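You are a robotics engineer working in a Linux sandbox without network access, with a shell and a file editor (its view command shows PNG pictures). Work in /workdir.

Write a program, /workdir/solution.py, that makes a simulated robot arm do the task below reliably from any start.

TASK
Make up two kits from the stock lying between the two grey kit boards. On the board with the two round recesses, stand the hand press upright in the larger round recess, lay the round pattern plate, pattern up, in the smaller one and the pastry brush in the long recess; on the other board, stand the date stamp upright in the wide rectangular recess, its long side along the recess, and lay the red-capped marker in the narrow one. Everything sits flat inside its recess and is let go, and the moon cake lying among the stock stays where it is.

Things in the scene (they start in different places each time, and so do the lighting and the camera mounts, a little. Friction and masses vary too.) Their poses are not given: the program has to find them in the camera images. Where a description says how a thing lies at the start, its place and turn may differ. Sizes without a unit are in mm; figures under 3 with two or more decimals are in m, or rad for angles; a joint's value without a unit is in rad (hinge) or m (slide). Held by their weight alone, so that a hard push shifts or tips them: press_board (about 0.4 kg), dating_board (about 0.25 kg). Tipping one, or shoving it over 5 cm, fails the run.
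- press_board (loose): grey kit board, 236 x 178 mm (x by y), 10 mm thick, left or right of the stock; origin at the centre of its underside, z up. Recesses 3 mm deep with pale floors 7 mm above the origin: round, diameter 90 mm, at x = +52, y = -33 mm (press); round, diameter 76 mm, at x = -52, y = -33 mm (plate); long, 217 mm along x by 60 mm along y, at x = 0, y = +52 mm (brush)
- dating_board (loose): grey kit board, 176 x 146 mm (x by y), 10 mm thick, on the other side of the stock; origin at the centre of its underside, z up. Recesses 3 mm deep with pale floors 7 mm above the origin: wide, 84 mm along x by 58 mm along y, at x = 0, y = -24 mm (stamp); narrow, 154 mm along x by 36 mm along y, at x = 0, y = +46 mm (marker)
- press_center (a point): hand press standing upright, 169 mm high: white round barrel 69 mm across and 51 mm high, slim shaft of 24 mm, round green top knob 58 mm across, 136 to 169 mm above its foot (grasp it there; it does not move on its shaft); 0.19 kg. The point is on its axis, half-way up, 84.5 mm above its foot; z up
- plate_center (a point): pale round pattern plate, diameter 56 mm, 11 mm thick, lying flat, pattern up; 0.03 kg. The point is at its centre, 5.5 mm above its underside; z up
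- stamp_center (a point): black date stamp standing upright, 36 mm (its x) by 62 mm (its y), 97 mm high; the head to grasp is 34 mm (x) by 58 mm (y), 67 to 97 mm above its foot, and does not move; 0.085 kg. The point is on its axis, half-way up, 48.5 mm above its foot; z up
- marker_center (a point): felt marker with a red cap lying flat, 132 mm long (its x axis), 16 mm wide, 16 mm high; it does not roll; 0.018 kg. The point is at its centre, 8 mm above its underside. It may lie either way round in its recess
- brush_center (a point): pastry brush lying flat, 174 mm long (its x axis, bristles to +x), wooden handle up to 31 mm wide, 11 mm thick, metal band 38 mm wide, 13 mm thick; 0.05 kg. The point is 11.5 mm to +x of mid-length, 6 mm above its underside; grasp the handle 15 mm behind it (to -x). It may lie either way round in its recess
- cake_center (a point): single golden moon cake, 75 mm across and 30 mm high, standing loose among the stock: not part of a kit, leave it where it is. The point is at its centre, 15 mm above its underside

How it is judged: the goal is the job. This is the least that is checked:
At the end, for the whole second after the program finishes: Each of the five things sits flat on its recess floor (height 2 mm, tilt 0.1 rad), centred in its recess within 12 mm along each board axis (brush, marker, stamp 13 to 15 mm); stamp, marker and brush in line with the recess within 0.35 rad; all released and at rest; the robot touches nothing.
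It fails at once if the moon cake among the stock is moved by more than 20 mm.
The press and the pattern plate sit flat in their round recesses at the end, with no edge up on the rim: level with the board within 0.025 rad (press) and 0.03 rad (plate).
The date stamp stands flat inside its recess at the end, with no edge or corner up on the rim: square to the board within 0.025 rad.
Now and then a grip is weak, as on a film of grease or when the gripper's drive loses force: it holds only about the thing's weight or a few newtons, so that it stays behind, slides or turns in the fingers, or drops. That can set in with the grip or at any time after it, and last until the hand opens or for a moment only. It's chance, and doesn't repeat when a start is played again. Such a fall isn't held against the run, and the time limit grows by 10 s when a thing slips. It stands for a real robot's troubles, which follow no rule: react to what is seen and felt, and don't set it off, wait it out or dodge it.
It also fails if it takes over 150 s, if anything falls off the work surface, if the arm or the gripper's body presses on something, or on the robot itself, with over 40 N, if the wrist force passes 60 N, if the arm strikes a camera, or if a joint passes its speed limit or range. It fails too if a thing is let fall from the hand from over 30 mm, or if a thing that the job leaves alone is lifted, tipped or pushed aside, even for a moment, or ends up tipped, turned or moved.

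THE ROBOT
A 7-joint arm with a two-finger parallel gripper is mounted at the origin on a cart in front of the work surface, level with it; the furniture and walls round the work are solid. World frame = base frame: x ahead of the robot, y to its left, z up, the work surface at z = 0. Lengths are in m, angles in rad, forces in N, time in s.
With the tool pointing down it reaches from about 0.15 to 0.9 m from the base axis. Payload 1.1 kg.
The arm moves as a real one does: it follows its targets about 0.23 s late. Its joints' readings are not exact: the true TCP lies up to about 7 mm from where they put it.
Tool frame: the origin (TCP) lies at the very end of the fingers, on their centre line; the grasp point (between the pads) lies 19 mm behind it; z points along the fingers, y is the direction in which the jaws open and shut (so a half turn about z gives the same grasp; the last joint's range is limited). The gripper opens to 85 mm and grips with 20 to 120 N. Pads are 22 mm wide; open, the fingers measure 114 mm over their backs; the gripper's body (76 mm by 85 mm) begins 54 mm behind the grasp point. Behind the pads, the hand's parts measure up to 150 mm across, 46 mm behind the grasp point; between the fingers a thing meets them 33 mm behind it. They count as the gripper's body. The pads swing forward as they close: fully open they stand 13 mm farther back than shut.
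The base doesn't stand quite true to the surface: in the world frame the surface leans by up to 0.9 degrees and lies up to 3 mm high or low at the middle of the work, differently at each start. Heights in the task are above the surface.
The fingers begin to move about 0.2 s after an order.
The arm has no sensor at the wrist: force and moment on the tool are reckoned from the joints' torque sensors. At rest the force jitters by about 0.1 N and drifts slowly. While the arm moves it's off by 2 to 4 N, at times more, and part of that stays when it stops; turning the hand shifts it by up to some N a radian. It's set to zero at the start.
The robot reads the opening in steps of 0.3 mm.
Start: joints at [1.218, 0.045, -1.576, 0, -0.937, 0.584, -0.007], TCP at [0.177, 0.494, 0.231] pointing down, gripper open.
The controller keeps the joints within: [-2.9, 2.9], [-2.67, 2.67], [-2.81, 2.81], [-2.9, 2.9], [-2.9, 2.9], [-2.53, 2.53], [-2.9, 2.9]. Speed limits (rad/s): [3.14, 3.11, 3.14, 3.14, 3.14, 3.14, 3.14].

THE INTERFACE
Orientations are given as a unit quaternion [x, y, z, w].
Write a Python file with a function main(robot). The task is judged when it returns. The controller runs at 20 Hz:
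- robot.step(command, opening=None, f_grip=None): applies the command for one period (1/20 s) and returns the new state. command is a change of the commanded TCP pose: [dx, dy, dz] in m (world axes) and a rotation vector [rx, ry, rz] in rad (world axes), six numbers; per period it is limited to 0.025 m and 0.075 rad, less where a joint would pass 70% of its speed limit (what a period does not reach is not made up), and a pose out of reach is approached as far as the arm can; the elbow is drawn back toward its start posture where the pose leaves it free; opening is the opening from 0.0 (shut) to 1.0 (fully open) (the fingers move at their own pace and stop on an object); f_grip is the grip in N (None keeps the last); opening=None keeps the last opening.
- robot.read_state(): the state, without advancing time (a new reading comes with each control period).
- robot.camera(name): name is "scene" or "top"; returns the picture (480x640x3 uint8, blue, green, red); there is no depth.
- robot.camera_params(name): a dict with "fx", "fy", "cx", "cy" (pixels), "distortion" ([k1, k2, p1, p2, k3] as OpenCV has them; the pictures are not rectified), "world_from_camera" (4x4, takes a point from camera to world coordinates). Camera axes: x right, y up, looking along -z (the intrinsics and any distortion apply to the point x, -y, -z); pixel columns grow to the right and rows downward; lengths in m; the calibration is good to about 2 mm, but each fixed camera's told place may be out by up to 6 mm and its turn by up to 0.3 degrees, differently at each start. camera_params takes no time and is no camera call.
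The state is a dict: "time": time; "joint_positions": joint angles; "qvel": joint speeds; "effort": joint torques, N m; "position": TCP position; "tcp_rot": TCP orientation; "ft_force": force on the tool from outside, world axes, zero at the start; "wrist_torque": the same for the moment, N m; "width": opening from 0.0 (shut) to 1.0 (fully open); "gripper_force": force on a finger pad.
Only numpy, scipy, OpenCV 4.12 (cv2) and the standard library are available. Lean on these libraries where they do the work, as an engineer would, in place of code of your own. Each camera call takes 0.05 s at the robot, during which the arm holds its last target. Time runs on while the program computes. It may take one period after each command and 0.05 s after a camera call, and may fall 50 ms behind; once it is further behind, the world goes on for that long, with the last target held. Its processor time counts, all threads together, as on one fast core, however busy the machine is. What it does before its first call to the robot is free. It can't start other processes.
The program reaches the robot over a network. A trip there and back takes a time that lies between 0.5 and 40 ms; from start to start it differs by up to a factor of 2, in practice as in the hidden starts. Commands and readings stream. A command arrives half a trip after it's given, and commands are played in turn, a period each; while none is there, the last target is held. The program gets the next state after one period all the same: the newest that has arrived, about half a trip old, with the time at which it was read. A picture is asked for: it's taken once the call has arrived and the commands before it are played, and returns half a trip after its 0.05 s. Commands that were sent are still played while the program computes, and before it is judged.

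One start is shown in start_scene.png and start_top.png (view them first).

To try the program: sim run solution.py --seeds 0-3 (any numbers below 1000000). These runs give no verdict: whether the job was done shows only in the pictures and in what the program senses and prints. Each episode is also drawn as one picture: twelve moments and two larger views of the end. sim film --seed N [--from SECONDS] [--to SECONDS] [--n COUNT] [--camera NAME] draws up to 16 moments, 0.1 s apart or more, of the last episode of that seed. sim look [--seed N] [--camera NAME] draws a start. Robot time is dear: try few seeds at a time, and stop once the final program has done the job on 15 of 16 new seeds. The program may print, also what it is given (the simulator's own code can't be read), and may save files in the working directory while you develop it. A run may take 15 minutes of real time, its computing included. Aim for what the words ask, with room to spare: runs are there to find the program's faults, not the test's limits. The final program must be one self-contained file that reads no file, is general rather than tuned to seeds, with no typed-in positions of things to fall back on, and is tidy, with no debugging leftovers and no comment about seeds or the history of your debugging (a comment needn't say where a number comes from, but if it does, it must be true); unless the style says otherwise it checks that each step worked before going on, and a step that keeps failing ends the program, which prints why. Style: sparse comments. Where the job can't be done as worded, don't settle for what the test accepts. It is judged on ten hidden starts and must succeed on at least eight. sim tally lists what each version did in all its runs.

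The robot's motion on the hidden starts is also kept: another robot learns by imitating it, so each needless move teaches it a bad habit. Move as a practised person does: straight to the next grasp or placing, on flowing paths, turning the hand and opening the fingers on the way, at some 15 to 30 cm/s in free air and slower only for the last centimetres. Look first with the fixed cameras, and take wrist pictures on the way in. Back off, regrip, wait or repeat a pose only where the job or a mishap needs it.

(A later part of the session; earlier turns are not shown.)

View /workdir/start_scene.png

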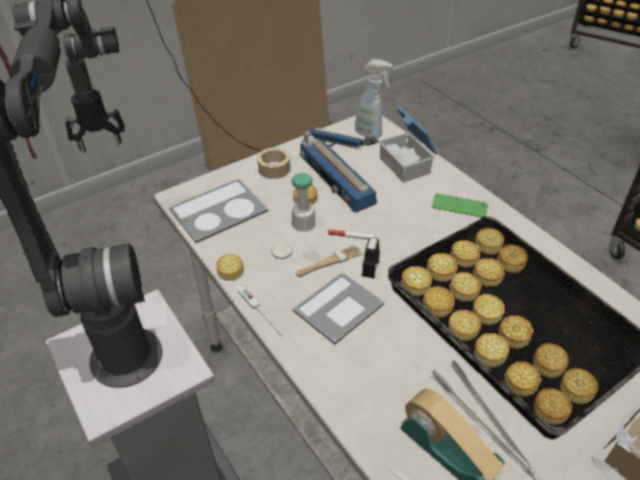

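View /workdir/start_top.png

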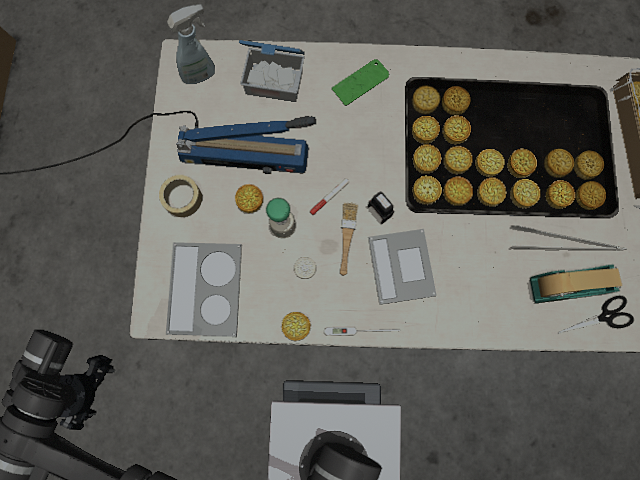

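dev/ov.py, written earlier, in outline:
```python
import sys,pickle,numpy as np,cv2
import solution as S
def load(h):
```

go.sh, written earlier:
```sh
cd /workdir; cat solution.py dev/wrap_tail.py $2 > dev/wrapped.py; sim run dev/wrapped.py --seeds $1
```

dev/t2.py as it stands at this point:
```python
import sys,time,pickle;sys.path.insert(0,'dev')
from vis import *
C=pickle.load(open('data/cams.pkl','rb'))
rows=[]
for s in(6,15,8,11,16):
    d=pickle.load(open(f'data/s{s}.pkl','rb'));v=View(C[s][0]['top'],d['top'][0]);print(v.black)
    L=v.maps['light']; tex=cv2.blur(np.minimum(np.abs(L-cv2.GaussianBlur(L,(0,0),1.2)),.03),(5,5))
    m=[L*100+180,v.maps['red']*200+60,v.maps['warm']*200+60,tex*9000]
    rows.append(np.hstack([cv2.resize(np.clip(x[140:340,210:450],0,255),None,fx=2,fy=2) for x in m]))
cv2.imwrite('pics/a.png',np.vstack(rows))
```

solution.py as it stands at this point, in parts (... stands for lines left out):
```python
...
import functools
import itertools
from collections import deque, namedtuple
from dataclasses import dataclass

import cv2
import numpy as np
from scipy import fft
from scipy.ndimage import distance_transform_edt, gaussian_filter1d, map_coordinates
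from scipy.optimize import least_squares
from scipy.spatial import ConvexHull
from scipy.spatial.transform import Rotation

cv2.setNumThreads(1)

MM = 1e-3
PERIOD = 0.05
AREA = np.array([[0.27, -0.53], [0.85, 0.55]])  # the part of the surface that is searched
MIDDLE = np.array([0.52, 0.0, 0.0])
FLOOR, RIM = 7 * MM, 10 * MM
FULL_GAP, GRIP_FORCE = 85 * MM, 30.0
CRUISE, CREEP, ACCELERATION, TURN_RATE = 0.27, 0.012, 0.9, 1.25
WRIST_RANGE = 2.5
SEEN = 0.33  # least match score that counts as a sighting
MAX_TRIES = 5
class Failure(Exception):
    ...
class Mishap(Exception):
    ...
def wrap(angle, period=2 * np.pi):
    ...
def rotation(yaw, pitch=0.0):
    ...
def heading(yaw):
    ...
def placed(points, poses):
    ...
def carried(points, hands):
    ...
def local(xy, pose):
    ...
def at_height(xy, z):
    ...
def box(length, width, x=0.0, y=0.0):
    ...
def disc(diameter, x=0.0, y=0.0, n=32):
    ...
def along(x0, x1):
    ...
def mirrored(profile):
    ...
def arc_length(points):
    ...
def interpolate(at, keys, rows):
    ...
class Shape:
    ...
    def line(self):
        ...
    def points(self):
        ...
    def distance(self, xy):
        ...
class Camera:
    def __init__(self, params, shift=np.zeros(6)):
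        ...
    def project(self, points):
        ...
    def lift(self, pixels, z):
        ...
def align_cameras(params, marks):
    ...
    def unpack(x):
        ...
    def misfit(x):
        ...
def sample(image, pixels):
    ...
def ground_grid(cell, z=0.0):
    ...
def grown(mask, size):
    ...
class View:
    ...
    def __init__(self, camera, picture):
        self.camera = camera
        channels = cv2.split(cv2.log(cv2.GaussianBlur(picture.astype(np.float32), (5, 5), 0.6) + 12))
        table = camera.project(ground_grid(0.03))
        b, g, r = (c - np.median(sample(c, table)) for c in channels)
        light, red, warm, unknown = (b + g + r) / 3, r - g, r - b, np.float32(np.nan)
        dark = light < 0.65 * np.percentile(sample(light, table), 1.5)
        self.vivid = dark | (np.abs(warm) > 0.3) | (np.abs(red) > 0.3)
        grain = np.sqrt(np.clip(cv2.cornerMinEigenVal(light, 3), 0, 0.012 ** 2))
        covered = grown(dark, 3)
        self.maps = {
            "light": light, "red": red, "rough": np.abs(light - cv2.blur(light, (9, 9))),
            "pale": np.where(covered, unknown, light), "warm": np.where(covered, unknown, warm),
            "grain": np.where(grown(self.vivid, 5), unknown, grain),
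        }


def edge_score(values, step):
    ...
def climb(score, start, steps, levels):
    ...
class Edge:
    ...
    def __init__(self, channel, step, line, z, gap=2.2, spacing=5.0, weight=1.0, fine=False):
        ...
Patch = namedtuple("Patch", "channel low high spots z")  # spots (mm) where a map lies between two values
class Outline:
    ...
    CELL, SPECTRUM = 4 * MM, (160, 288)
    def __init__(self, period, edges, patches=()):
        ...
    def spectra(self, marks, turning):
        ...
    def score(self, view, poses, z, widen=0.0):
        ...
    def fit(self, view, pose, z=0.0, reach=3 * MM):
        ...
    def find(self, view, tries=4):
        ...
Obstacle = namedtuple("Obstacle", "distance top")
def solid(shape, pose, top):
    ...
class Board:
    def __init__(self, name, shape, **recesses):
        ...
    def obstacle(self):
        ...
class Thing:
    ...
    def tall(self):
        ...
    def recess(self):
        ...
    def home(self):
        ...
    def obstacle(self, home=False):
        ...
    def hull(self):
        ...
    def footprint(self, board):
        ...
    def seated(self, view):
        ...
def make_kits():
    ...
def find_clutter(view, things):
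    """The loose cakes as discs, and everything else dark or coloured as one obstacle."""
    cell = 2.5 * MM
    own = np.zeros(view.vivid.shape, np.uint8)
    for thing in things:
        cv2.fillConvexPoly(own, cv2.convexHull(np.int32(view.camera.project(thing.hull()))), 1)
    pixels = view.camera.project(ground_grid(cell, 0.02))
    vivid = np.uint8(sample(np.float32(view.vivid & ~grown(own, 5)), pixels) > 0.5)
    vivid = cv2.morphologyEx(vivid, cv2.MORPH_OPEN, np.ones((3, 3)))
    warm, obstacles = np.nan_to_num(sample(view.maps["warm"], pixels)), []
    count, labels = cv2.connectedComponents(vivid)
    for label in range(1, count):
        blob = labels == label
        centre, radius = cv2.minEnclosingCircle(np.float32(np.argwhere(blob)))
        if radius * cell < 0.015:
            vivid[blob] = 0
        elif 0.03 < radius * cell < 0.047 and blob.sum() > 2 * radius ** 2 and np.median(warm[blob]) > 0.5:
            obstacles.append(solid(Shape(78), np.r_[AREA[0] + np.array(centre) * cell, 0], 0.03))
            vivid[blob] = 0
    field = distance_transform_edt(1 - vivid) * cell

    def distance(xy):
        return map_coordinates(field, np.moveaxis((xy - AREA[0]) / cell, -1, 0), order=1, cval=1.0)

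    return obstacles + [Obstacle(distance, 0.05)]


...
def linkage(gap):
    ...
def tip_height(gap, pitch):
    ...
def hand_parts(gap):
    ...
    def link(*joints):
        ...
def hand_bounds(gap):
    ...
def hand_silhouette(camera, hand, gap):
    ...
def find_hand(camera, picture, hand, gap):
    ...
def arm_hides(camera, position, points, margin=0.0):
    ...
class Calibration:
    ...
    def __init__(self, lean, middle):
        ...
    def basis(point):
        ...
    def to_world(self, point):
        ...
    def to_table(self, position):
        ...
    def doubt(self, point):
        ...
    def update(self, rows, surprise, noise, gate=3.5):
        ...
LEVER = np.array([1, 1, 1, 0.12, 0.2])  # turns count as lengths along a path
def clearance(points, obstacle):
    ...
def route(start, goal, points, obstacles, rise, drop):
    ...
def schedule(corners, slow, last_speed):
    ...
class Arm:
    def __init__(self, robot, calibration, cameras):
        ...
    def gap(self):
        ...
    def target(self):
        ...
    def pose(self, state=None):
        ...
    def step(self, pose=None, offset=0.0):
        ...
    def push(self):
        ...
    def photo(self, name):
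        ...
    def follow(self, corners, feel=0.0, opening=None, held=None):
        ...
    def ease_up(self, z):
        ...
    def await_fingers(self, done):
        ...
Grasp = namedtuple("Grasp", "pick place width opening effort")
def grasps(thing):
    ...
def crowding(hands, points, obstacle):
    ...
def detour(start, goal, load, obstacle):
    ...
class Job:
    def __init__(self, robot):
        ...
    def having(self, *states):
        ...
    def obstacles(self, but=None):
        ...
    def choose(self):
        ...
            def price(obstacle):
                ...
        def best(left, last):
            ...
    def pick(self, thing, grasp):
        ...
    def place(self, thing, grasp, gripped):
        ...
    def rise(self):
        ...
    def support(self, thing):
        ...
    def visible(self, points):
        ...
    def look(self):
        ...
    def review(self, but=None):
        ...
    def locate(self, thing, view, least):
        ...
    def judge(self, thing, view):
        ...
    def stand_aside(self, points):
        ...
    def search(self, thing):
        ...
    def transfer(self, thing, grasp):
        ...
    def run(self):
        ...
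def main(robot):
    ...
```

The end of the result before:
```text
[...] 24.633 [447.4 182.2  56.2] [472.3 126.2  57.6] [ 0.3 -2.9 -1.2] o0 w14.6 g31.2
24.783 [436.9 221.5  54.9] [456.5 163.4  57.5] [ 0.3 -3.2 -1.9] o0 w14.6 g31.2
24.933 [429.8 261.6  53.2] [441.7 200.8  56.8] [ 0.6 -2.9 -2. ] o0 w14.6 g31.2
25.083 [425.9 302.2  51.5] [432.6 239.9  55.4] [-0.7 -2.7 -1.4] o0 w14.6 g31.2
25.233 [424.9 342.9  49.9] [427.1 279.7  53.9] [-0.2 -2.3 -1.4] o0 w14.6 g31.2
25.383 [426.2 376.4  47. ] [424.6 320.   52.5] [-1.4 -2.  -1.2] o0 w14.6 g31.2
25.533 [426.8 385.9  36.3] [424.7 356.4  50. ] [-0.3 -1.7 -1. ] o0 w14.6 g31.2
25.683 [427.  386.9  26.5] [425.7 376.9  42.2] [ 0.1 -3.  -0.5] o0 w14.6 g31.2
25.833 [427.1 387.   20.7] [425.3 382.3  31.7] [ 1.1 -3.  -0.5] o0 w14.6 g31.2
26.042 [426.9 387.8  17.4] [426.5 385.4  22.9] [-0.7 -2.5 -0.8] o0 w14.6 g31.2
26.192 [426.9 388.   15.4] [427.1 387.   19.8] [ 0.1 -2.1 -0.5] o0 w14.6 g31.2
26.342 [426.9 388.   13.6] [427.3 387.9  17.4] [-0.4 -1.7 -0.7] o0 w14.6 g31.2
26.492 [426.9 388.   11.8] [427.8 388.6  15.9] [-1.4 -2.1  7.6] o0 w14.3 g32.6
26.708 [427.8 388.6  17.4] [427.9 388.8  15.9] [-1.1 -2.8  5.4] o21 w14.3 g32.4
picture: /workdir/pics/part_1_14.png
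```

```bash
cd /workdir; mkdir -p data/looks; time (for s in $(seq 100 179); do f=$(sim look --seed $s --camera top | sed 's/picture: //'); mv $f data/looks/$s.png; done)
python3 - <<'E'
s=open('solution.py').read()
def rep(a,b):
    global s
    assert s.count(a)==1,a
    s=s.replace(a,b)
rep('''        self.vivid = dark | (np.abs(warm) > 0.3) | (np.abs(red) > 0.3)
''','''        self.dark, self.coloured = dark, (np.abs(warm) > 0.3) | (np.abs(red) > 0.3)
''')
rep("grown(self.vivid, 5)","grown(dark | self.coloured, 5)")
a=s.index('    own = np.zeros(view.vivid');b=s.index('    vivid = cv2.morphologyEx')
s=s[:a]+'''    mask = view.dark | view.coloured
    for thing in things:
        own = cv2.fillConvexPoly(np.zeros(mask.shape, np.uint8), cv2.convexHull(np.int32(view.camera.project(thing.hull()))), 1)
        mask &= ~grown(own, 5) | (view.dark & (not thing.tall))
    pixels = view.camera.project(ground_grid(cell, 0.03))
    vivid = np.uint8(sample(np.float32(mask), pixels) > 0.5)
'''+s[b:]
rep("    field = distance_transform_edt(1 - vivid) * cell\n","""    vivid = binary_fill_holes(cv2.morphologyEx(vivid, cv2.MORPH_CLOSE, np.ones((5, 5))))
    field = (distance_transform_edt(~vivid) - distance_transform_edt(vivid) + vivid - 0.5) * cell
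""")
rep("from scipy.ndimage import distance","from scipy.ndimage import binary_fill_holes, distance")
open('solution.py','w').write(s)
E
cat > dev/t12.py <<'E'
from ov import *
from solution import *
B,TH=make_kits();d0=pickle.load(open('data/s0.pkl','rb'))
g=lambda im:cv2.cvtColor(im,cv2.COLOR_BGR2GRAY)
sift=cv2.SIFT_create();mk=np.zeros((480,640),np.uint8);mk[20:350,120:]=255;k0,e0=sift.detectAndCompute(g(d0['top'][0]),mk)
def to0(im):
    k,e=sift.detectAndCompute(g(im),None);m=[a for a,b in cv2.BFMatcher().knnMatch(e0,e,2) if a.distance<.8*b.distance]
    H,_=cv2.findHomography(np.float32([k[a.trainIdx].pt for a in m]),np.float32([k0[a.queryIdx].pt for a in m]),cv2.RANSAC,2);return H
class Cam2(Camera):
    def project(s,p):
        q=Camera.project(s,p);return cv2.perspectiveTransform(q.reshape(-1,1,2),s.Hi).reshape(q.shape)
def starts():
  for s in list(range(20))+list(range(100,180)):
    if s<20: d=pickle.load(open(f'data/s{s}.pkl','rb'));im=d['top'][0];cam=Camera(d['top_p'])
    else: im=cv2.imread(f'data/looks/{s}.png');cam=Cam2(d0['top_p']);cam.Hi=np.linalg.inv(to0(im))
    yield s,im,cam
if __name__=='__main__':
  R={}
  for s,im,cam in starts():
    v=View(cam,im);sc={}
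    for b in B+TH: b.pose,sc[b.name]=b.outline.find(v,2 if b in B else 4)[0]
    cl=find_clutter(v,TH);c=cl[-1];R[s]={b.name:b.pose for b in B+TH}
    fp=lambda t,p:c.distance(placed(at_height(t.shape.points(),0),p)[:,:2]).min()*1e3
    t=[f'{t.name} home {fp(t,t.home):.0f}' for t in TH if fp(t,t.home)<12]+[f'{t.name} stock {fp(t,t.pose):.0f}' for t in TH if fp(t,t.pose)<4]+[f'LOW {k} {x:.2f}' for k,x in sc.items() if x<.45]+[f'cakes {len(cl)-1}']*(len(cl)!=3)
    if t: print(s,t,B[0].pose,B[1].pose)
  pickle.dump(R,open('data/poses.pkl','wb'))
  for n in R[0]: P=np.array([r[n] for r in R.values()]);print(n,P.min(0),P.max(0))
E
export OMP_NUM_THREADS=1 OPENBLAS_NUM_THREADS=1; python3 dev/t12.py
```

```text
4 ['plate stock 1'] [0.45 0.36 6.1 ] [ 0.51 -0.27  6.15]
7 ['marker stock -2'] [ 0.44 -0.29  6.17] [0.45 0.4  0.14]
11 ['marker stock -11', 'LOW marker 0.35'] [0.44 0.32 6.1 ] [ 0.41 -0.29  6.14]
13 ['brush stock -30', 'LOW brush 0.38'] [ 0.47 -0.27  6.19] [0.47 0.33 6.08]
14 ['brush home -20', 'press home -23'] [ 0.58 -0.27  0.15] [0.41 0.39 0.09]
18 ['brush stock -19'] [ 0.44 -0.28  6.11] [0.43 0.4  0.03]
19 ['marker stock -1'] [ 0.52 -0.28  6.1 ] [0.4  0.27 0.02]
100 ['LOW marker 0.28', 'LOW press 0.45'] [0.49 0.28 6.09] [ 0.41 -0.39  0.16]
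106 ['LOW brush 0.25', 'LOW plate 0.38'] [ 0.51 -0.31 -0.02] [0.47 0.26 6.16]
110 ['LOW plate 0.29'] [ 0.51 -0.32 -0.  ] [0.46 0.32 0.08]
111 ['marker home 5', 'plate home -42', 'stamp home -42', 'press home 6', 'LOW brush 0.11', 'LOW plate 0.21', 'cakes 1'] [0.46 0.36 0.06] [ 0.55 -0.28  0.18]
112 ['marker stock -9'] [0.53 0.24 6.09] [ 0.4  -0.37  6.19]
113 ['marker home 9'] [0.44 0.35 0.04] [ 0.56 -0.22  6.15]
119 ['brush stock 4'] [0.48 0.25 6.13] [ 0.48 -0.3   6.09]
123 ['LOW plate 0.39'] [ 0.48 -0.26  6.15] [0.43 0.38 6.19]
126 ['plate stock -4', 'LOW plate 0.44'] [0.47 0.35 0.18] [ 0.4  -0.32  0.18]
127 ['marker home 10'] [0.45 0.32 0.16] [ 0.57 -0.31  0.12]
128 ['brush home -1', 'press home 12'] [ 0.55 -0.24 -0.04] [0.41 0.3  0.14]
133 ['LOW plate 0.38'] [0.43 0.37 0.03] [ 0.52 -0.26  0.15]
135 ['LOW plate 0.42'] [0.45 0.37 0.19] [ 0.43 -0.35  0.  ]
140 ['marker home -0', 'LOW plate 0.43'] [0.44 0.4  6.17] [ 0.57 -0.34  6.17]
141 ['brush home 9', 'press home 7', 'LOW plate 0.22'] [ 0.55 -0.19  6.15] [0.4  0.27 6.2 ]
143 ['brush stock -9', 'plate stock -4', 'LOW plate 0.45'] [0.44 0.35 0.06] [ 0.46 -0.18  6.13]
144 ['plate stock 0'] [ 0.46 -0.28  6.12] [0.46 0.28 0.13]
146 ['LOW plate 0.42'] [0.44 0.32 6.21] [ 0.46 -0.28  0.09]
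147 ['brush stock -12'] [ 0.46 -0.32  0.02] [0.42 0.32 0.08]
148 ['brush home 7', 'press home 9'] [ 0.54 -0.28  0.06] [0.5  0.21 6.17]
151 ['brush home -13', 'press home -10', 'LOW marker 0.20', 'LOW plate 0.31', 'cakes 0'] [ 0.57 -0.27  0.07] [0.42 0.32 0.17]
154 ['LOW plate 0.31'] [0.45 0.25 6.16] [ 0.43 -0.36  0.15]
156 ['brush home 4', 'LOW marker 0.45', 'LOW plate 0.38'] [ 0.53 -0.25  6.11] [0.41 0.33 0.09]
162 ['LOW plate 0.28'] [ 0.49 -0.29  0.12] [0.45 0.33 6.16]
163 ['LOW plate 0.40'] [0.43 0.39 0.11] [ 0.43 -0.37  6.12]
164 ['LOW plate 0.33'] [0.46 0.38 6.14] [ 0.41 -0.31  6.1 ]
165 ['marker stock -11', 'LOW marker 0.38'] [0.45 0.33 0.17] [ 0.51 -0.26  0.19]
168 ['LOW plate 0.29'] [0.44 0.38 0.12] [ 0.47 -0.17 -0.01]
171 ['cakes 1'] [0.43 0.36 6.18] [ 0.53 -0.33 -0.03]
173 ['LOW stamp 0.43'] [ 0.52 -0.28 -0.01] [0.46 0.38 6.17]
177 ['LOW marker 0.36', 'LOW plate 0.40', 'cakes 1'] [ 0.51 -0.28  0.01] [0.41 0.32 0.16]
press board [ 0.43 -0.33 -0.05] [0.58 0.41 6.23]
dating board [ 0.4  -0.39 -0.06] [0.57 0.4  6.22]
marker [ 0.41 -0.14 -0.03] [0.72 0.11 6.23]
brush [ 0.41 -0.15  0.06] [0.71 0.11 6.21]
plate [ 0.44 -0.22  0.  ] [0.74 0.27 0.  ]
stamp [ 0.44 -0.23 -0.09] [0.68 0.28 3.04]
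press [ 0.44 -0.22  0.  ] [0.68 0.27 0.  ]

real	7m31.814s
user	0m4.770s
sys	0m2.027s
```

```bash
cd /workdir && sed -n 1,480p solution.py
```

```bash
cd /workdir && sed -n '481,$p' solution.py
```

```bash
cd /workdir && cat dev/t12.py dev/ov.py dev/go.sh dev/wrap_tail.py dev/fake.py dev/end.py dev/show.py; sim tally | tail -30
```

```text
"""Makes up the two kits.

The top camera finds the boards and the things. The scene camera's view of the hand, together with
light touches, ties the arm's readings to what the cameras see. All planning is in the table frame
(surface at z = 0). A thing's pose is [x, y, yaw]; a hand pose is [x, y, z, yaw, pitch].
"""
import functools
import itertools
from collections import deque, namedtuple
from dataclasses import dataclass

import cv2
import numpy as np
from scipy import fft
from scipy.ndimage import binary_fill_holes, distance_transform_edt, gaussian_filter1d, map_coordinates
from scipy.optimize import least_squares
from scipy.spatial import ConvexHull
from scipy.spatial.transform import Rotation

cv2.setNumThreads(1)

MM = 1e-3
PERIOD = 0.05
AREA = np.array([[0.27, -0.53], [0.85, 0.55]])  # the part of the surface that is searched
MIDDLE = np.array([0.52, 0.0, 0.0])
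FLOOR, RIM = 7 * MM, 10 * MM
FULL_GAP, GRIP_FORCE = 85 * MM, 30.0
CRUISE, CREEP, ACCELERATION, TURN_RATE = 0.27, 0.012, 0.9, 1.25
WRIST_RANGE = 2.5
SEEN = 0.33  # least match score that counts as a sighting
MAX_TRIES = 5


class Failure(Exception):
    """The job can't go on."""


class Mishap(Exception):
    """A step went wrong and the thing has to be looked for again."""


# ---------------------------------------------------------------- geometry

def wrap(angle, period=2 * np.pi):
    return (angle + period / 2) % period - period / 2


def rotation(yaw, pitch=0.0):
    return Rotation.from_euler("ZY", [yaw, pitch]).as_matrix()


def heading(yaw):
    return np.array([np.cos(yaw), np.sin(yaw)])


def placed(points, poses):
    """Body points (n, 3) at each of the poses (..., 3)."""
    x, y, yaw = np.moveaxis(np.asarray(poses)[..., None], -2, 0)
    c, s = np.cos(yaw), np.sin(yaw)
    px, py, pz = np.moveaxis(np.asarray(points), -1, 0)
    return np.stack(np.broadcast_arrays(x + c * px - s * py, y + s * px + c * py, pz), -1)


def carried(points, hands):
    """Hand points (n, 3), z up from the TCP, at each of the hand poses (m, 5)."""
    c, s = np.cos(hands[:, 4:]), np.sin(hands[:, 4:])
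    x, y, z = points.T
    return placed(np.stack(np.broadcast_arrays(c * x + s * z, y, c * z - s * x + hands[:, 2:3]), -1), hands[:, [0, 1, 3]])


def local(xy, pose):
    dx, dy = xy[..., 0] - pose[0], xy[..., 1] - pose[1]
    c, s = heading(pose[2])
    return np.stack([c * dx + s * dy, c * dy - s * dx], -1)


def at_height(xy, z):
    return np.c_[xy, np.full(len(xy), z)]


def box(length, width, x=0.0, y=0.0):
    return np.array([[-1, -1], [1, -1], [1, 1], [-1, 1], [-1, -1]]) * [length / 2, width / 2] + [x, y]


def disc(diameter, x=0.0, y=0.0, n=32):
    return heading(np.linspace(0, 2 * np.pi, n + 1)).T * diameter / 2 + [x, y]


def along(x0, x1):
    return np.c_[np.linspace(x0, x1, 12), np.zeros(12)]


def mirrored(profile):
    """Closed outline from half-widths [x, y] given in order of rising x."""
    profile = np.array(profile, float)
    return np.vstack([profile * [1, -1], profile[::-1], profile[:1] * [1, -1]])


def arc_length(points):
    return np.r_[0, np.cumsum(np.linalg.norm(np.diff(points, axis=0), axis=1))]


def interpolate(at, keys, rows):
    return np.stack([np.interp(at, keys, column) for column in rows.T], -1)


@dataclass(frozen=True)
class Shape:
    """A rectangle, or a disc if it has no width, in mm about (x, y)."""
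    length: float
    width: float = 0.0
    x: float = 0.0
    y: float = 0.0

    def line(self):
        return box(self.length, self.width, self.x, self.y) if self.width else disc(self.length, self.x, self.y)

    def points(self):
        line = self.line() * MM
        run = arc_length(line)
        return np.vstack([line, interpolate(np.arange(0, run[-1], 15 * MM), run, line)]) if self.width else line[::2]

    def distance(self, xy):
        """Signed distance in m, negative inside."""
        q = np.abs(xy - [self.x * MM, self.y * MM])
        if not self.width:
            return np.hypot(q[..., 0], q[..., 1]) - self.length * MM / 2
        a, b = q[..., 0] - self.length * MM / 2, q[..., 1] - self.width * MM / 2
        return np.hypot(np.maximum(a, 0), np.maximum(b, 0)) + np.minimum(np.maximum(a, b), 0)


# ---------------------------------------------------------------- vision

class Camera:
    def __init__(self, params, shift=np.zeros(6)):
        pose = np.asarray(params["world_from_camera"])
        self.origin = pose[:3, 3] + shift[:3]
        self.axes = Rotation.from_rotvec(shift[3:]).as_matrix() @ pose[:3, :3] * [1, -1, -1]
        self.matrix = np.array([[params["fx"], 0, params["cx"]], [0, params["fy"], params["cy"]], [0, 0, 1]])
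        self.distortion = np.asarray(params["distortion"], float)

    def project(self, points):
        c = (points - self.origin) @ self.axes
        x, y = c[..., 0] / c[..., 2], c[..., 1] / c[..., 2]
        k1, k2, p1, p2, k3 = self.distortion
        r = x * x + y * y
        k = 1 + r * (k1 + r * (k2 + r * k3)) + 2 * (p1 * y + p2 * x)
        return np.stack([x * k + p2 * r, y * k + p1 * r], -1) * self.matrix[[0, 1], [0, 1]] + self.matrix[:2, 2]

    def lift(self, pixels, z):
        """Where the rays of the pixels meet the height z."""
        xy = cv2.undistortPoints(np.reshape(pixels, (-1, 1, 2)).astype(float), self.matrix, self.distortion)[:, 0]
        rays = at_height(xy, 1) @ self.axes.T
        return self.origin + rays * (z - self.origin[2]) / rays[:, 2:]


def align_cameras(params, marks):
    """Moves the cameras and the surface a little so that both cameras agree on the marks (pixels at rim height).

    Returns the cameras in the table frame, and the surface's lean and middle in the world frame.
    """
    spread = np.array(([3 * MM] * 3 + [0.0025] * 3) * 2 + [0.007, 0.007, 2 * MM])

    def unpack(x):
        x = x * spread
        lean, middle = Rotation.from_rotvec([x[12], x[13], 0]).as_matrix(), MIDDLE + [0, 0, x[14]]
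        cameras = {name: Camera(params[name], shift) for name, shift in zip(params, (x[:6], x[6:12]))}
        for camera in cameras.values():
            camera.origin, camera.axes = MIDDLE + (camera.origin - middle) @ lean, lean.T @ camera.axes
        return cameras, lean, middle

    def misfit(x):
        a, b = (camera.lift(marks[name], RIM)[:, :2] for name, camera in unpack(x)[0].items())
        return np.r_[x, (a - b).ravel() / (0.7 * MM)]

    return unpack(least_squares(misfit, np.zeros(15), max_nfev=4).x)


def sample(image, pixels):
    uv = np.asarray(pixels, np.float32)
    values = cv2.remap(image, uv.reshape(-1, uv.shape[-2], 2), None, cv2.INTER_LINEAR, borderMode=cv2.BORDER_REPLICATE)
    return values.reshape(uv.shape[:-1])


def ground_grid(cell, z=0.0):
    x, y = np.meshgrid(*(np.arange(low, high, cell) for low, high in AREA.T), indexing="ij")
    return np.stack([x, y, np.full_like(x, z)], -1)


def grown(mask, size):
    return cv2.dilate(np.uint8(mask), np.ones((size, size))) > 0


class View:
    """A picture as maps that change little with the light: log brightness, log colour ratios and texture."""

    def __init__(self, camera, picture):
        self.camera = camera
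        channels = cv2.split(cv2.log(cv2.GaussianBlur(picture.astype(np.float32), (5, 5), 0.6) + 12))
        table = camera.project(ground_grid(0.03))
        b, g, r = (c - np.median(sample(c, table)) for c in channels)
        light, red, warm, unknown = (b + g + r) / 3, r - g, r - b, np.float32(np.nan)
        dark = light < 0.65 * np.percentile(sample(light, table), 1.5)
        self.dark, self.coloured = dark, (np.abs(warm) > 0.3) | (np.abs(red) > 0.3)
        grain = np.sqrt(np.clip(cv2.cornerMinEigenVal(light, 3), 0, 0.012 ** 2))
        covered = grown(dark, 3)
        self.maps = {
            "light": light, "red": red, "rough": np.abs(light - cv2.blur(light, (9, 9))),
            "pale": np.where(covered, unknown, light), "warm": np.where(covered, unknown, warm),
            "grain": np.where(grown(dark | self.coloured, 5), unknown, grain),
        }


def edge_score(values, step):
    inside, outside = np.split(values, 2, -1)
    d = np.nan_to_num(inside - outside) / step
    return d / (np.abs(d) + 0.5)


def climb(score, start, steps, levels):
    """Grid search on ever finer grids; returns the best point and its score."""
    grid = np.array(list(itertools.product(*([0, -1, 1, -2, 2] if s else [0] for s in steps)))) * steps
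    best = np.array(start, float)
    for level in range(levels):
        tries = best + grid / 2 ** level
        values = score(tries)
        best = tries[np.argmax(values)]
    return best, values.max()


class Edge:
    """An anticlockwise line at height z (mm) across which a map steps by about `step`, inside less outside.

    A `fine` edge is left out of the coarse search.
    """

    def __init__(self, channel, step, line, z, gap=2.2, spacing=5.0, weight=1.0, fine=False):
        line = np.asarray(line, float)
        run = arc_length(line)
        n = round(run[-1] / spacing)
        at = (np.arange(n) + 0.5) * run[-1] / n
        before, after = interpolate(at - 0.3, run, line), interpolate(at + 0.3, run, line)
        out = (after - before)[:, ::-1] * [1, -1]
        self.out = at_height(out / np.linalg.norm(out, axis=1, keepdims=True), 0)
        self.points = at_height((before + after) / 2, z) * MM
        self.channel, self.step, self.gap, self.weight, self.fine = channel, step, gap * MM, weight, fine


Patch = namedtuple("Patch", "channel low high spots z")  # spots (mm) where a map lies between two values


class Outline:
    """How a body looks from above, and the search for its pose. It looks the same every `period` of yaw."""

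    CELL, SPECTRUM = 4 * MM, (160, 288)

    def __init__(self, period, edges, patches=()):
        self.edges, self.patches = edges, patches
        self.yaws = np.arange(0, period, np.pi / 32) if period else np.zeros(1)
        self.yaw_step = min(0.08, 2 * MM / max(np.abs(e.points[:, :2]).max() for e in edges)) if period else 0
        self.steps = {e.channel: abs(e.step) for e in reversed(edges)}
        self.total = sum(e.weight * len(e.points) for e in edges)
        coarse = [e for e in edges if not e.fine]
        self.edge_spectra = {channel: self.spectra([(e.points, -np.sign(e.step) * e.weight * e.out @ [1j, 1, 0])
                                                    for e in coarse if e.channel == channel], 1) for channel in self.steps}
        self.patch_spectra = [self.spectra([(at_height(p.spots * MM, 0), 0.4 * self.total / len(p.spots))], 0) for p in patches]

    def spectra(self, marks, turning):
        """Spectra, one for each yaw, of weights laid at points; `turning` weights are directions."""
        drawn = np.zeros((len(self.yaws), *self.SPECTRUM), np.complex64)
        for (k, yaw), (points, weights) in itertools.product(enumerate(self.yaws), marks):
            i, j, _ = np.round(placed(points, [0, 0, yaw]) / self.CELL).astype(int).T
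            np.add.at(drawn[k], (i, j), weights * np.exp(-1j * yaw * turning))
        return fft.fft2(drawn).conj()

    def score(self, view, poses, z, widen=0.0):
        total = 0
        for e in self.edges:
            across = e.out * (e.gap + widen)
            pairs = np.vstack([e.points - across, e.points + across]) + [0, 0, z]
            values = sample(view.maps[e.channel], view.camera.project(placed(pairs, poses)))
            total = total + e.weight * edge_score(values, e.step).sum(-1)
        return total / self.total

    def fit(self, view, pose, z=0.0, reach=3 * MM):
        """The best pose near the given one for the body standing at height z, and its score."""
        span = np.arange(-reach, reach + MM, 3 * MM)
        tries = pose + np.array(list(itertools.product(span, span, [0])))
        pose = tries[np.argmax(self.score(view, tries, z, MM))]
        pose, score = climb(lambda p: self.score(view, p, z), pose, [1.5 * MM, 1.5 * MM, self.yaw_step], 3)
        for patch in self.patches:
            spots = placed(at_height(patch.spots * MM, patch.z * MM + z), pose)
            values = sample(view.maps[patch.channel], view.camera.project(spots))
            score *= 0.3 + 0.7 * np.mean((values > patch.low) & (values < patch.high))
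        return pose, score

    def find(self, view, tries=4):
        """The likeliest poses anywhere on the surface with their scores, best first."""
        grid = ground_grid(self.CELL, self.edges[0].points[0, 2])
        pixels, match = view.camera.project(grid), 0
        for patch, spectra in zip(self.patches, self.patch_spectra):
            image = sample(view.maps[patch.channel], pixels)
            match = match + fft.fft2(np.float32((image > patch.low) & (image < patch.high)), self.SPECTRUM) * spectra
        for channel, spectra in self.edge_spectra.items():
            image = sample(view.maps[channel], pixels)
            slope = np.nan_to_num(cv2.Sobel(image, -1, 1, 0) + 1j * cv2.Sobel(image, -1, 0, 1)) / self.steps[channel]
            match = match + fft.fft2(slope / (np.abs(slope) + 1), self.SPECTRUM) * spectra
        match = fft.ifft2(match, overwrite_x=True).real[:, :grid.shape[0], :grid.shape[1]]
        best, fits = match.max(0), []
        for _ in range(tries):
            i, j = np.unravel_index(best.argmax(), best.shape)
            start = np.r_[grid[i, j, :2], self.yaws[match[:, i, j].argmax()]]
            fits.append(self.fit(view, start, reach=3 * MM if self.yaw_step else 15 * MM))
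            cv2.circle(best, (int(j), int(i)), 6, -1e9, -1)
        return sorted(fits, key=lambda fit: -fit[1])


# ---------------------------------------------------------------- the boards and the things

Obstacle = namedtuple("Obstacle", "distance top")


def solid(shape, pose, top):
    return Obstacle(lambda xy: shape.distance(local(xy, pose)), top)


class Board:
    def __init__(self, name, shape, **recesses):
        self.name, self.shape, self.recesses = name, shape, recesses
        self.outline = Outline(2 * np.pi, [Edge("pale", 0.3, r.line(), 8.5, 2.5, 8) for r in recesses.values()]
                               + [Edge("pale", -0.3, shape.line(), 5, 2.5, 24, 0.3)])
        self.pose = None

    def obstacle(self):
        return solid(self.shape, self.pose, RIM)


@dataclass(eq=False)
class Thing:
    name: str
    board: Board
    shape: Shape
    height: float
    tips: float  # height of the fingertips above its underside when it is held
    grips: dict  # width by place along its x axis (mm), the usual place first
    outline: Outline
    pose: np.ndarray = None
    base: float = 0.0
    state: str = "stock"  # "stock" on the table, "placed" but not yet checked, "done", or "astray" on a board
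    tries: int = 0

    @property
    def tall(self):
        return self.height > 0.05

    @property
    def recess(self):
        return self.board.recesses[self.name]

    @property
    def home(self):
        return np.r_[placed([[self.recess.x * MM, self.recess.y * MM, 0]], self.board.pose)[0, :2], self.board.pose[2]]

    def obstacle(self, home=False):
        pose, base = (self.home, FLOOR) if home else (self.pose, self.base)
        return solid(self.shape, pose, base + self.height)

    def hull(self):
        return np.vstack([placed(at_height(self.shape.points(), z), self.pose) for z in (0, self.base + self.height)])

    def footprint(self, board):
        return local(placed(at_height(self.shape.points(), 0), self.pose), board.pose)

    def seated(self, view):
        """Whether it lies in its recess with room all round."""
        off = local(self.pose, self.home)
        if self.recess.distance(self.footprint(self.board)).max() > -2 * MM or np.abs(off).max() > 9 * MM:
            return False
        # A tall thing with one edge on the rim leans inward, so its top looks better placed than its foot is.
        if self.tall and self.shape.width:
            return np.abs(off).max() < 5 * MM and (self.state == "placed" or abs(off[1]) < 2.5 * MM)
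        if self.tall and np.linalg.norm(off) > 2.5 * MM:
            facing = view.camera.origin[:2] - self.pose[:2]
            arc = Outline(0, [Edge("light", -0.25, heading(np.linspace(-1.5, 1.5, 25)).T * self.shape.length / 2, 1, spacing=3)])
            foot, score = arc.fit(view, np.r_[self.pose[:2], np.arctan2(facing[1], facing[0])], FLOOR, 9 * MM)
            return score > 0.5 and np.linalg.norm(local(foot, self.home)) < 7.5 * MM
        return True


def make_kits():
    """Every long thing has its length along x."""
    press_board = Board("press board", Shape(236, 178), press=Shape(90, 0, 52, -33), plate=Shape(76, 0, -52, -33),
                        brush=Shape(217, 60, 0, 52))
    dating_board = Board("dating board", Shape(176, 146), stamp=Shape(84, 58, 0, -24), marker=Shape(154, 36, 0, 46))
    face = np.vstack([disc(40, n=18), disc(26, n=12), disc(10, n=5)])
    handle = mirrored([[-98.5, 4], [-91, 10], [-54, 7], [-13, 10.5], [23, 15.5]])
    things = [
        Thing("marker", dating_board, Shape(132, 16), 16 * MM, 4.5 * MM, dict.fromkeys((0, -15, 15, -30, 30), 15), Outline(
            2 * np.pi,
            [Edge("red", 0.6, box(50, 15, 41), 9, spacing=3),
             Edge("pale", 0.1, [[12, 5.5], [-64, 5.5], [-64, -5.5], [12, -5.5]], 11, 1.8, weight=0.5),
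             Edge("pale", -0.1, [[12, 9.5], [-68, 9.5], [-68, -9.5], [12, -9.5]], 6, 1.8, weight=0.4, fine=True)],
            [Patch("red", 0.4, 3, along(20, 60), 14), Patch("red", -0.15, 0.15, along(-60, 10), 14)])),
        Thing("brush", press_board, Shape(191, 38, -3), 13 * MM, 4 * MM, {-15: 23, 0: 27, -28: 20}, Outline(
            2 * np.pi,
            [Edge("warm", 0.3, handle, 8), Edge("warm", 0.3, box(47, 38, 69), 7)],
            [Patch("warm", 0.15, 0.9, along(-90, 15), 11), Patch("warm", -0.2, 0.2, along(29, 39), 13),
             Patch("red", -0.15, 0.12, np.vstack([along(-90, 0) + [0, y] for y in (-19, 19)]), 0)])),
        Thing("plate", press_board, Shape(56), 11 * MM, 4 * MM, {0: 56}, Outline(
            0,
            [Edge("grain", 0.008, disc(57), 9, 7.5, weight=0.5), Edge("pale", 0.06, disc(52), 11, 2, weight=0.6, fine=True),
             Edge("pale", -0.06, disc(59), 8, 2, fine=True)],
            [Patch("grain", 0.003, 1, face, 11), Patch("rough", 0, 0.13, face, 11)])),
        Thing("stamp", dating_board, Shape(62, 36), 97 * MM, 68 * MM, {0: 34}, Outline(
            np.pi,
            [Edge("light", 0.9, box(38, 16.5), 97, spacing=3), Edge("light", -0.9, box(56, 31), 93, spacing=6, weight=0.5)],
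            [Patch("light", -4, -0.3, np.vstack([box(47, 8), box(30, 24)]), 97),
             Patch("red", -0.1, 0.2, np.vstack([along(-14, 14), box(47, 24)]), 97)])),
        Thing("press", press_board, Shape(69), 169 * MM, 136 * MM, {0: 58}, Outline(
            0, [Edge("red", -0.5, disc(58), 157)], [Patch("red", -2, -0.2, disc(40, n=12), 160)])),
    ]
    return [press_board, dating_board], things


def find_clutter(view, things):
    """The loose cakes as discs, and everything else dark or coloured as one obstacle."""
    cell = 2.5 * MM
    mask = view.dark | view.coloured
    for thing in things:
        own = cv2.fillConvexPoly(np.zeros(mask.shape, np.uint8), cv2.convexHull(np.int32(view.camera.project(thing.hull()))), 1)
        mask &= ~grown(own, 5) | (view.dark & (not thing.tall))
    pixels = view.camera.project(ground_grid(cell, 0.03))
    vivid = np.uint8(sample(np.float32(mask), pixels) > 0.5)
    vivid = cv2.morphologyEx(vivid, cv2.MORPH_OPEN, np.ones((3, 3)))
    warm, obstacles = np.nan_to_num(sample(view.maps["warm"], pixels)), []
    count, labels = cv2.connectedComponents(vivid)
    for label in range(1, count):
        blob = labels == label
        centre, radius = cv2.minEnclosingCircle(np.float32(np.argwhere(blob)))
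        if radius * cell < 0.015:
            vivid[blob] = 0
        elif 0.03 < radius * cell < 0.047 and blob.sum() > 2 * radius ** 2 and np.median(warm[blob]) > 0.5:
            obstacles.append(solid(Shape(78), np.r_[AREA[0] + np.array(centre) * cell, 0], 0.03))
            vivid[blob] = 0
    vivid = binary_fill_holes(cv2.morphologyEx(vivid, cv2.MORPH_CLOSE, np.ones((5, 5))))
    field = (distance_transform_edt(~vivid) - distance_transform_edt(vivid) + vivid - 0.5) * cell

    def distance(xy):
        return map_coordinates(field, np.moveaxis((xy - AREA[0]) / cell, -1, 0), order=1, cval=1.0)

    return obstacles + [Obstacle(distance, 0.05)]


# ---------------------------------------------------------------- the hand

def linkage(gap):
    """A finger's knuckle, outer and inner joints as [y, z] in mm, z up from the TCP, and its tip's height."""
    swing = np.arcsin((gap / MM / 2 - 5.5) / 57.5) - np.arcsin(37 / 57.5)
    arms = placed(np.array([[31.5, 3, 0], [37.6, -43.5, 0], [37, -44, 0]]), [0, 0, swing])[:, :2]
    knuckle, outer, inner = arms + [[30.6, 108], [30.6, 108], [13.2, 102]]
    return knuckle, outer, inner, inner[1] - 44.5


def tip_height(gap, pitch):
    """Height of the fingers' lowest corner above the TCP."""
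    return (linkage(gap)[3] * np.cos(pitch) - 11 * abs(np.sin(pitch))) * MM


def hand_parts(gap):
    """The corners of the hand's convex parts, sized to match its silhouette in the scene camera."""
    knuckle, outer, inner, tip = linkage(gap)
    half = gap / MM / 2

    def link(*joints):
        return np.vstack([np.c_[np.full(9, x), disc(2 * radius, *at, n=8)] for at, radius, depth in joints for x in (-depth, depth)])

    pad = [[x, half + y, tip + z] for x in (-8, 8) for y, z in ((0, 2.5), (7, 2.5), (14, 38), (0, 38))]
    finger = [link(([30.6, 108], 3, 3), (knuckle, 2.5, 8.5)), link((knuckle, 5, 11.5), (outer, 4.5, 11.5)),
              link(([13.2, 102], 9, 17.5), (inner, 2.5, 12)),
              link((outer, 3.5, 4), (inner, 5.5, 10), ([half + 6, tip + 33], 2, 5)), np.array(pad)]
```

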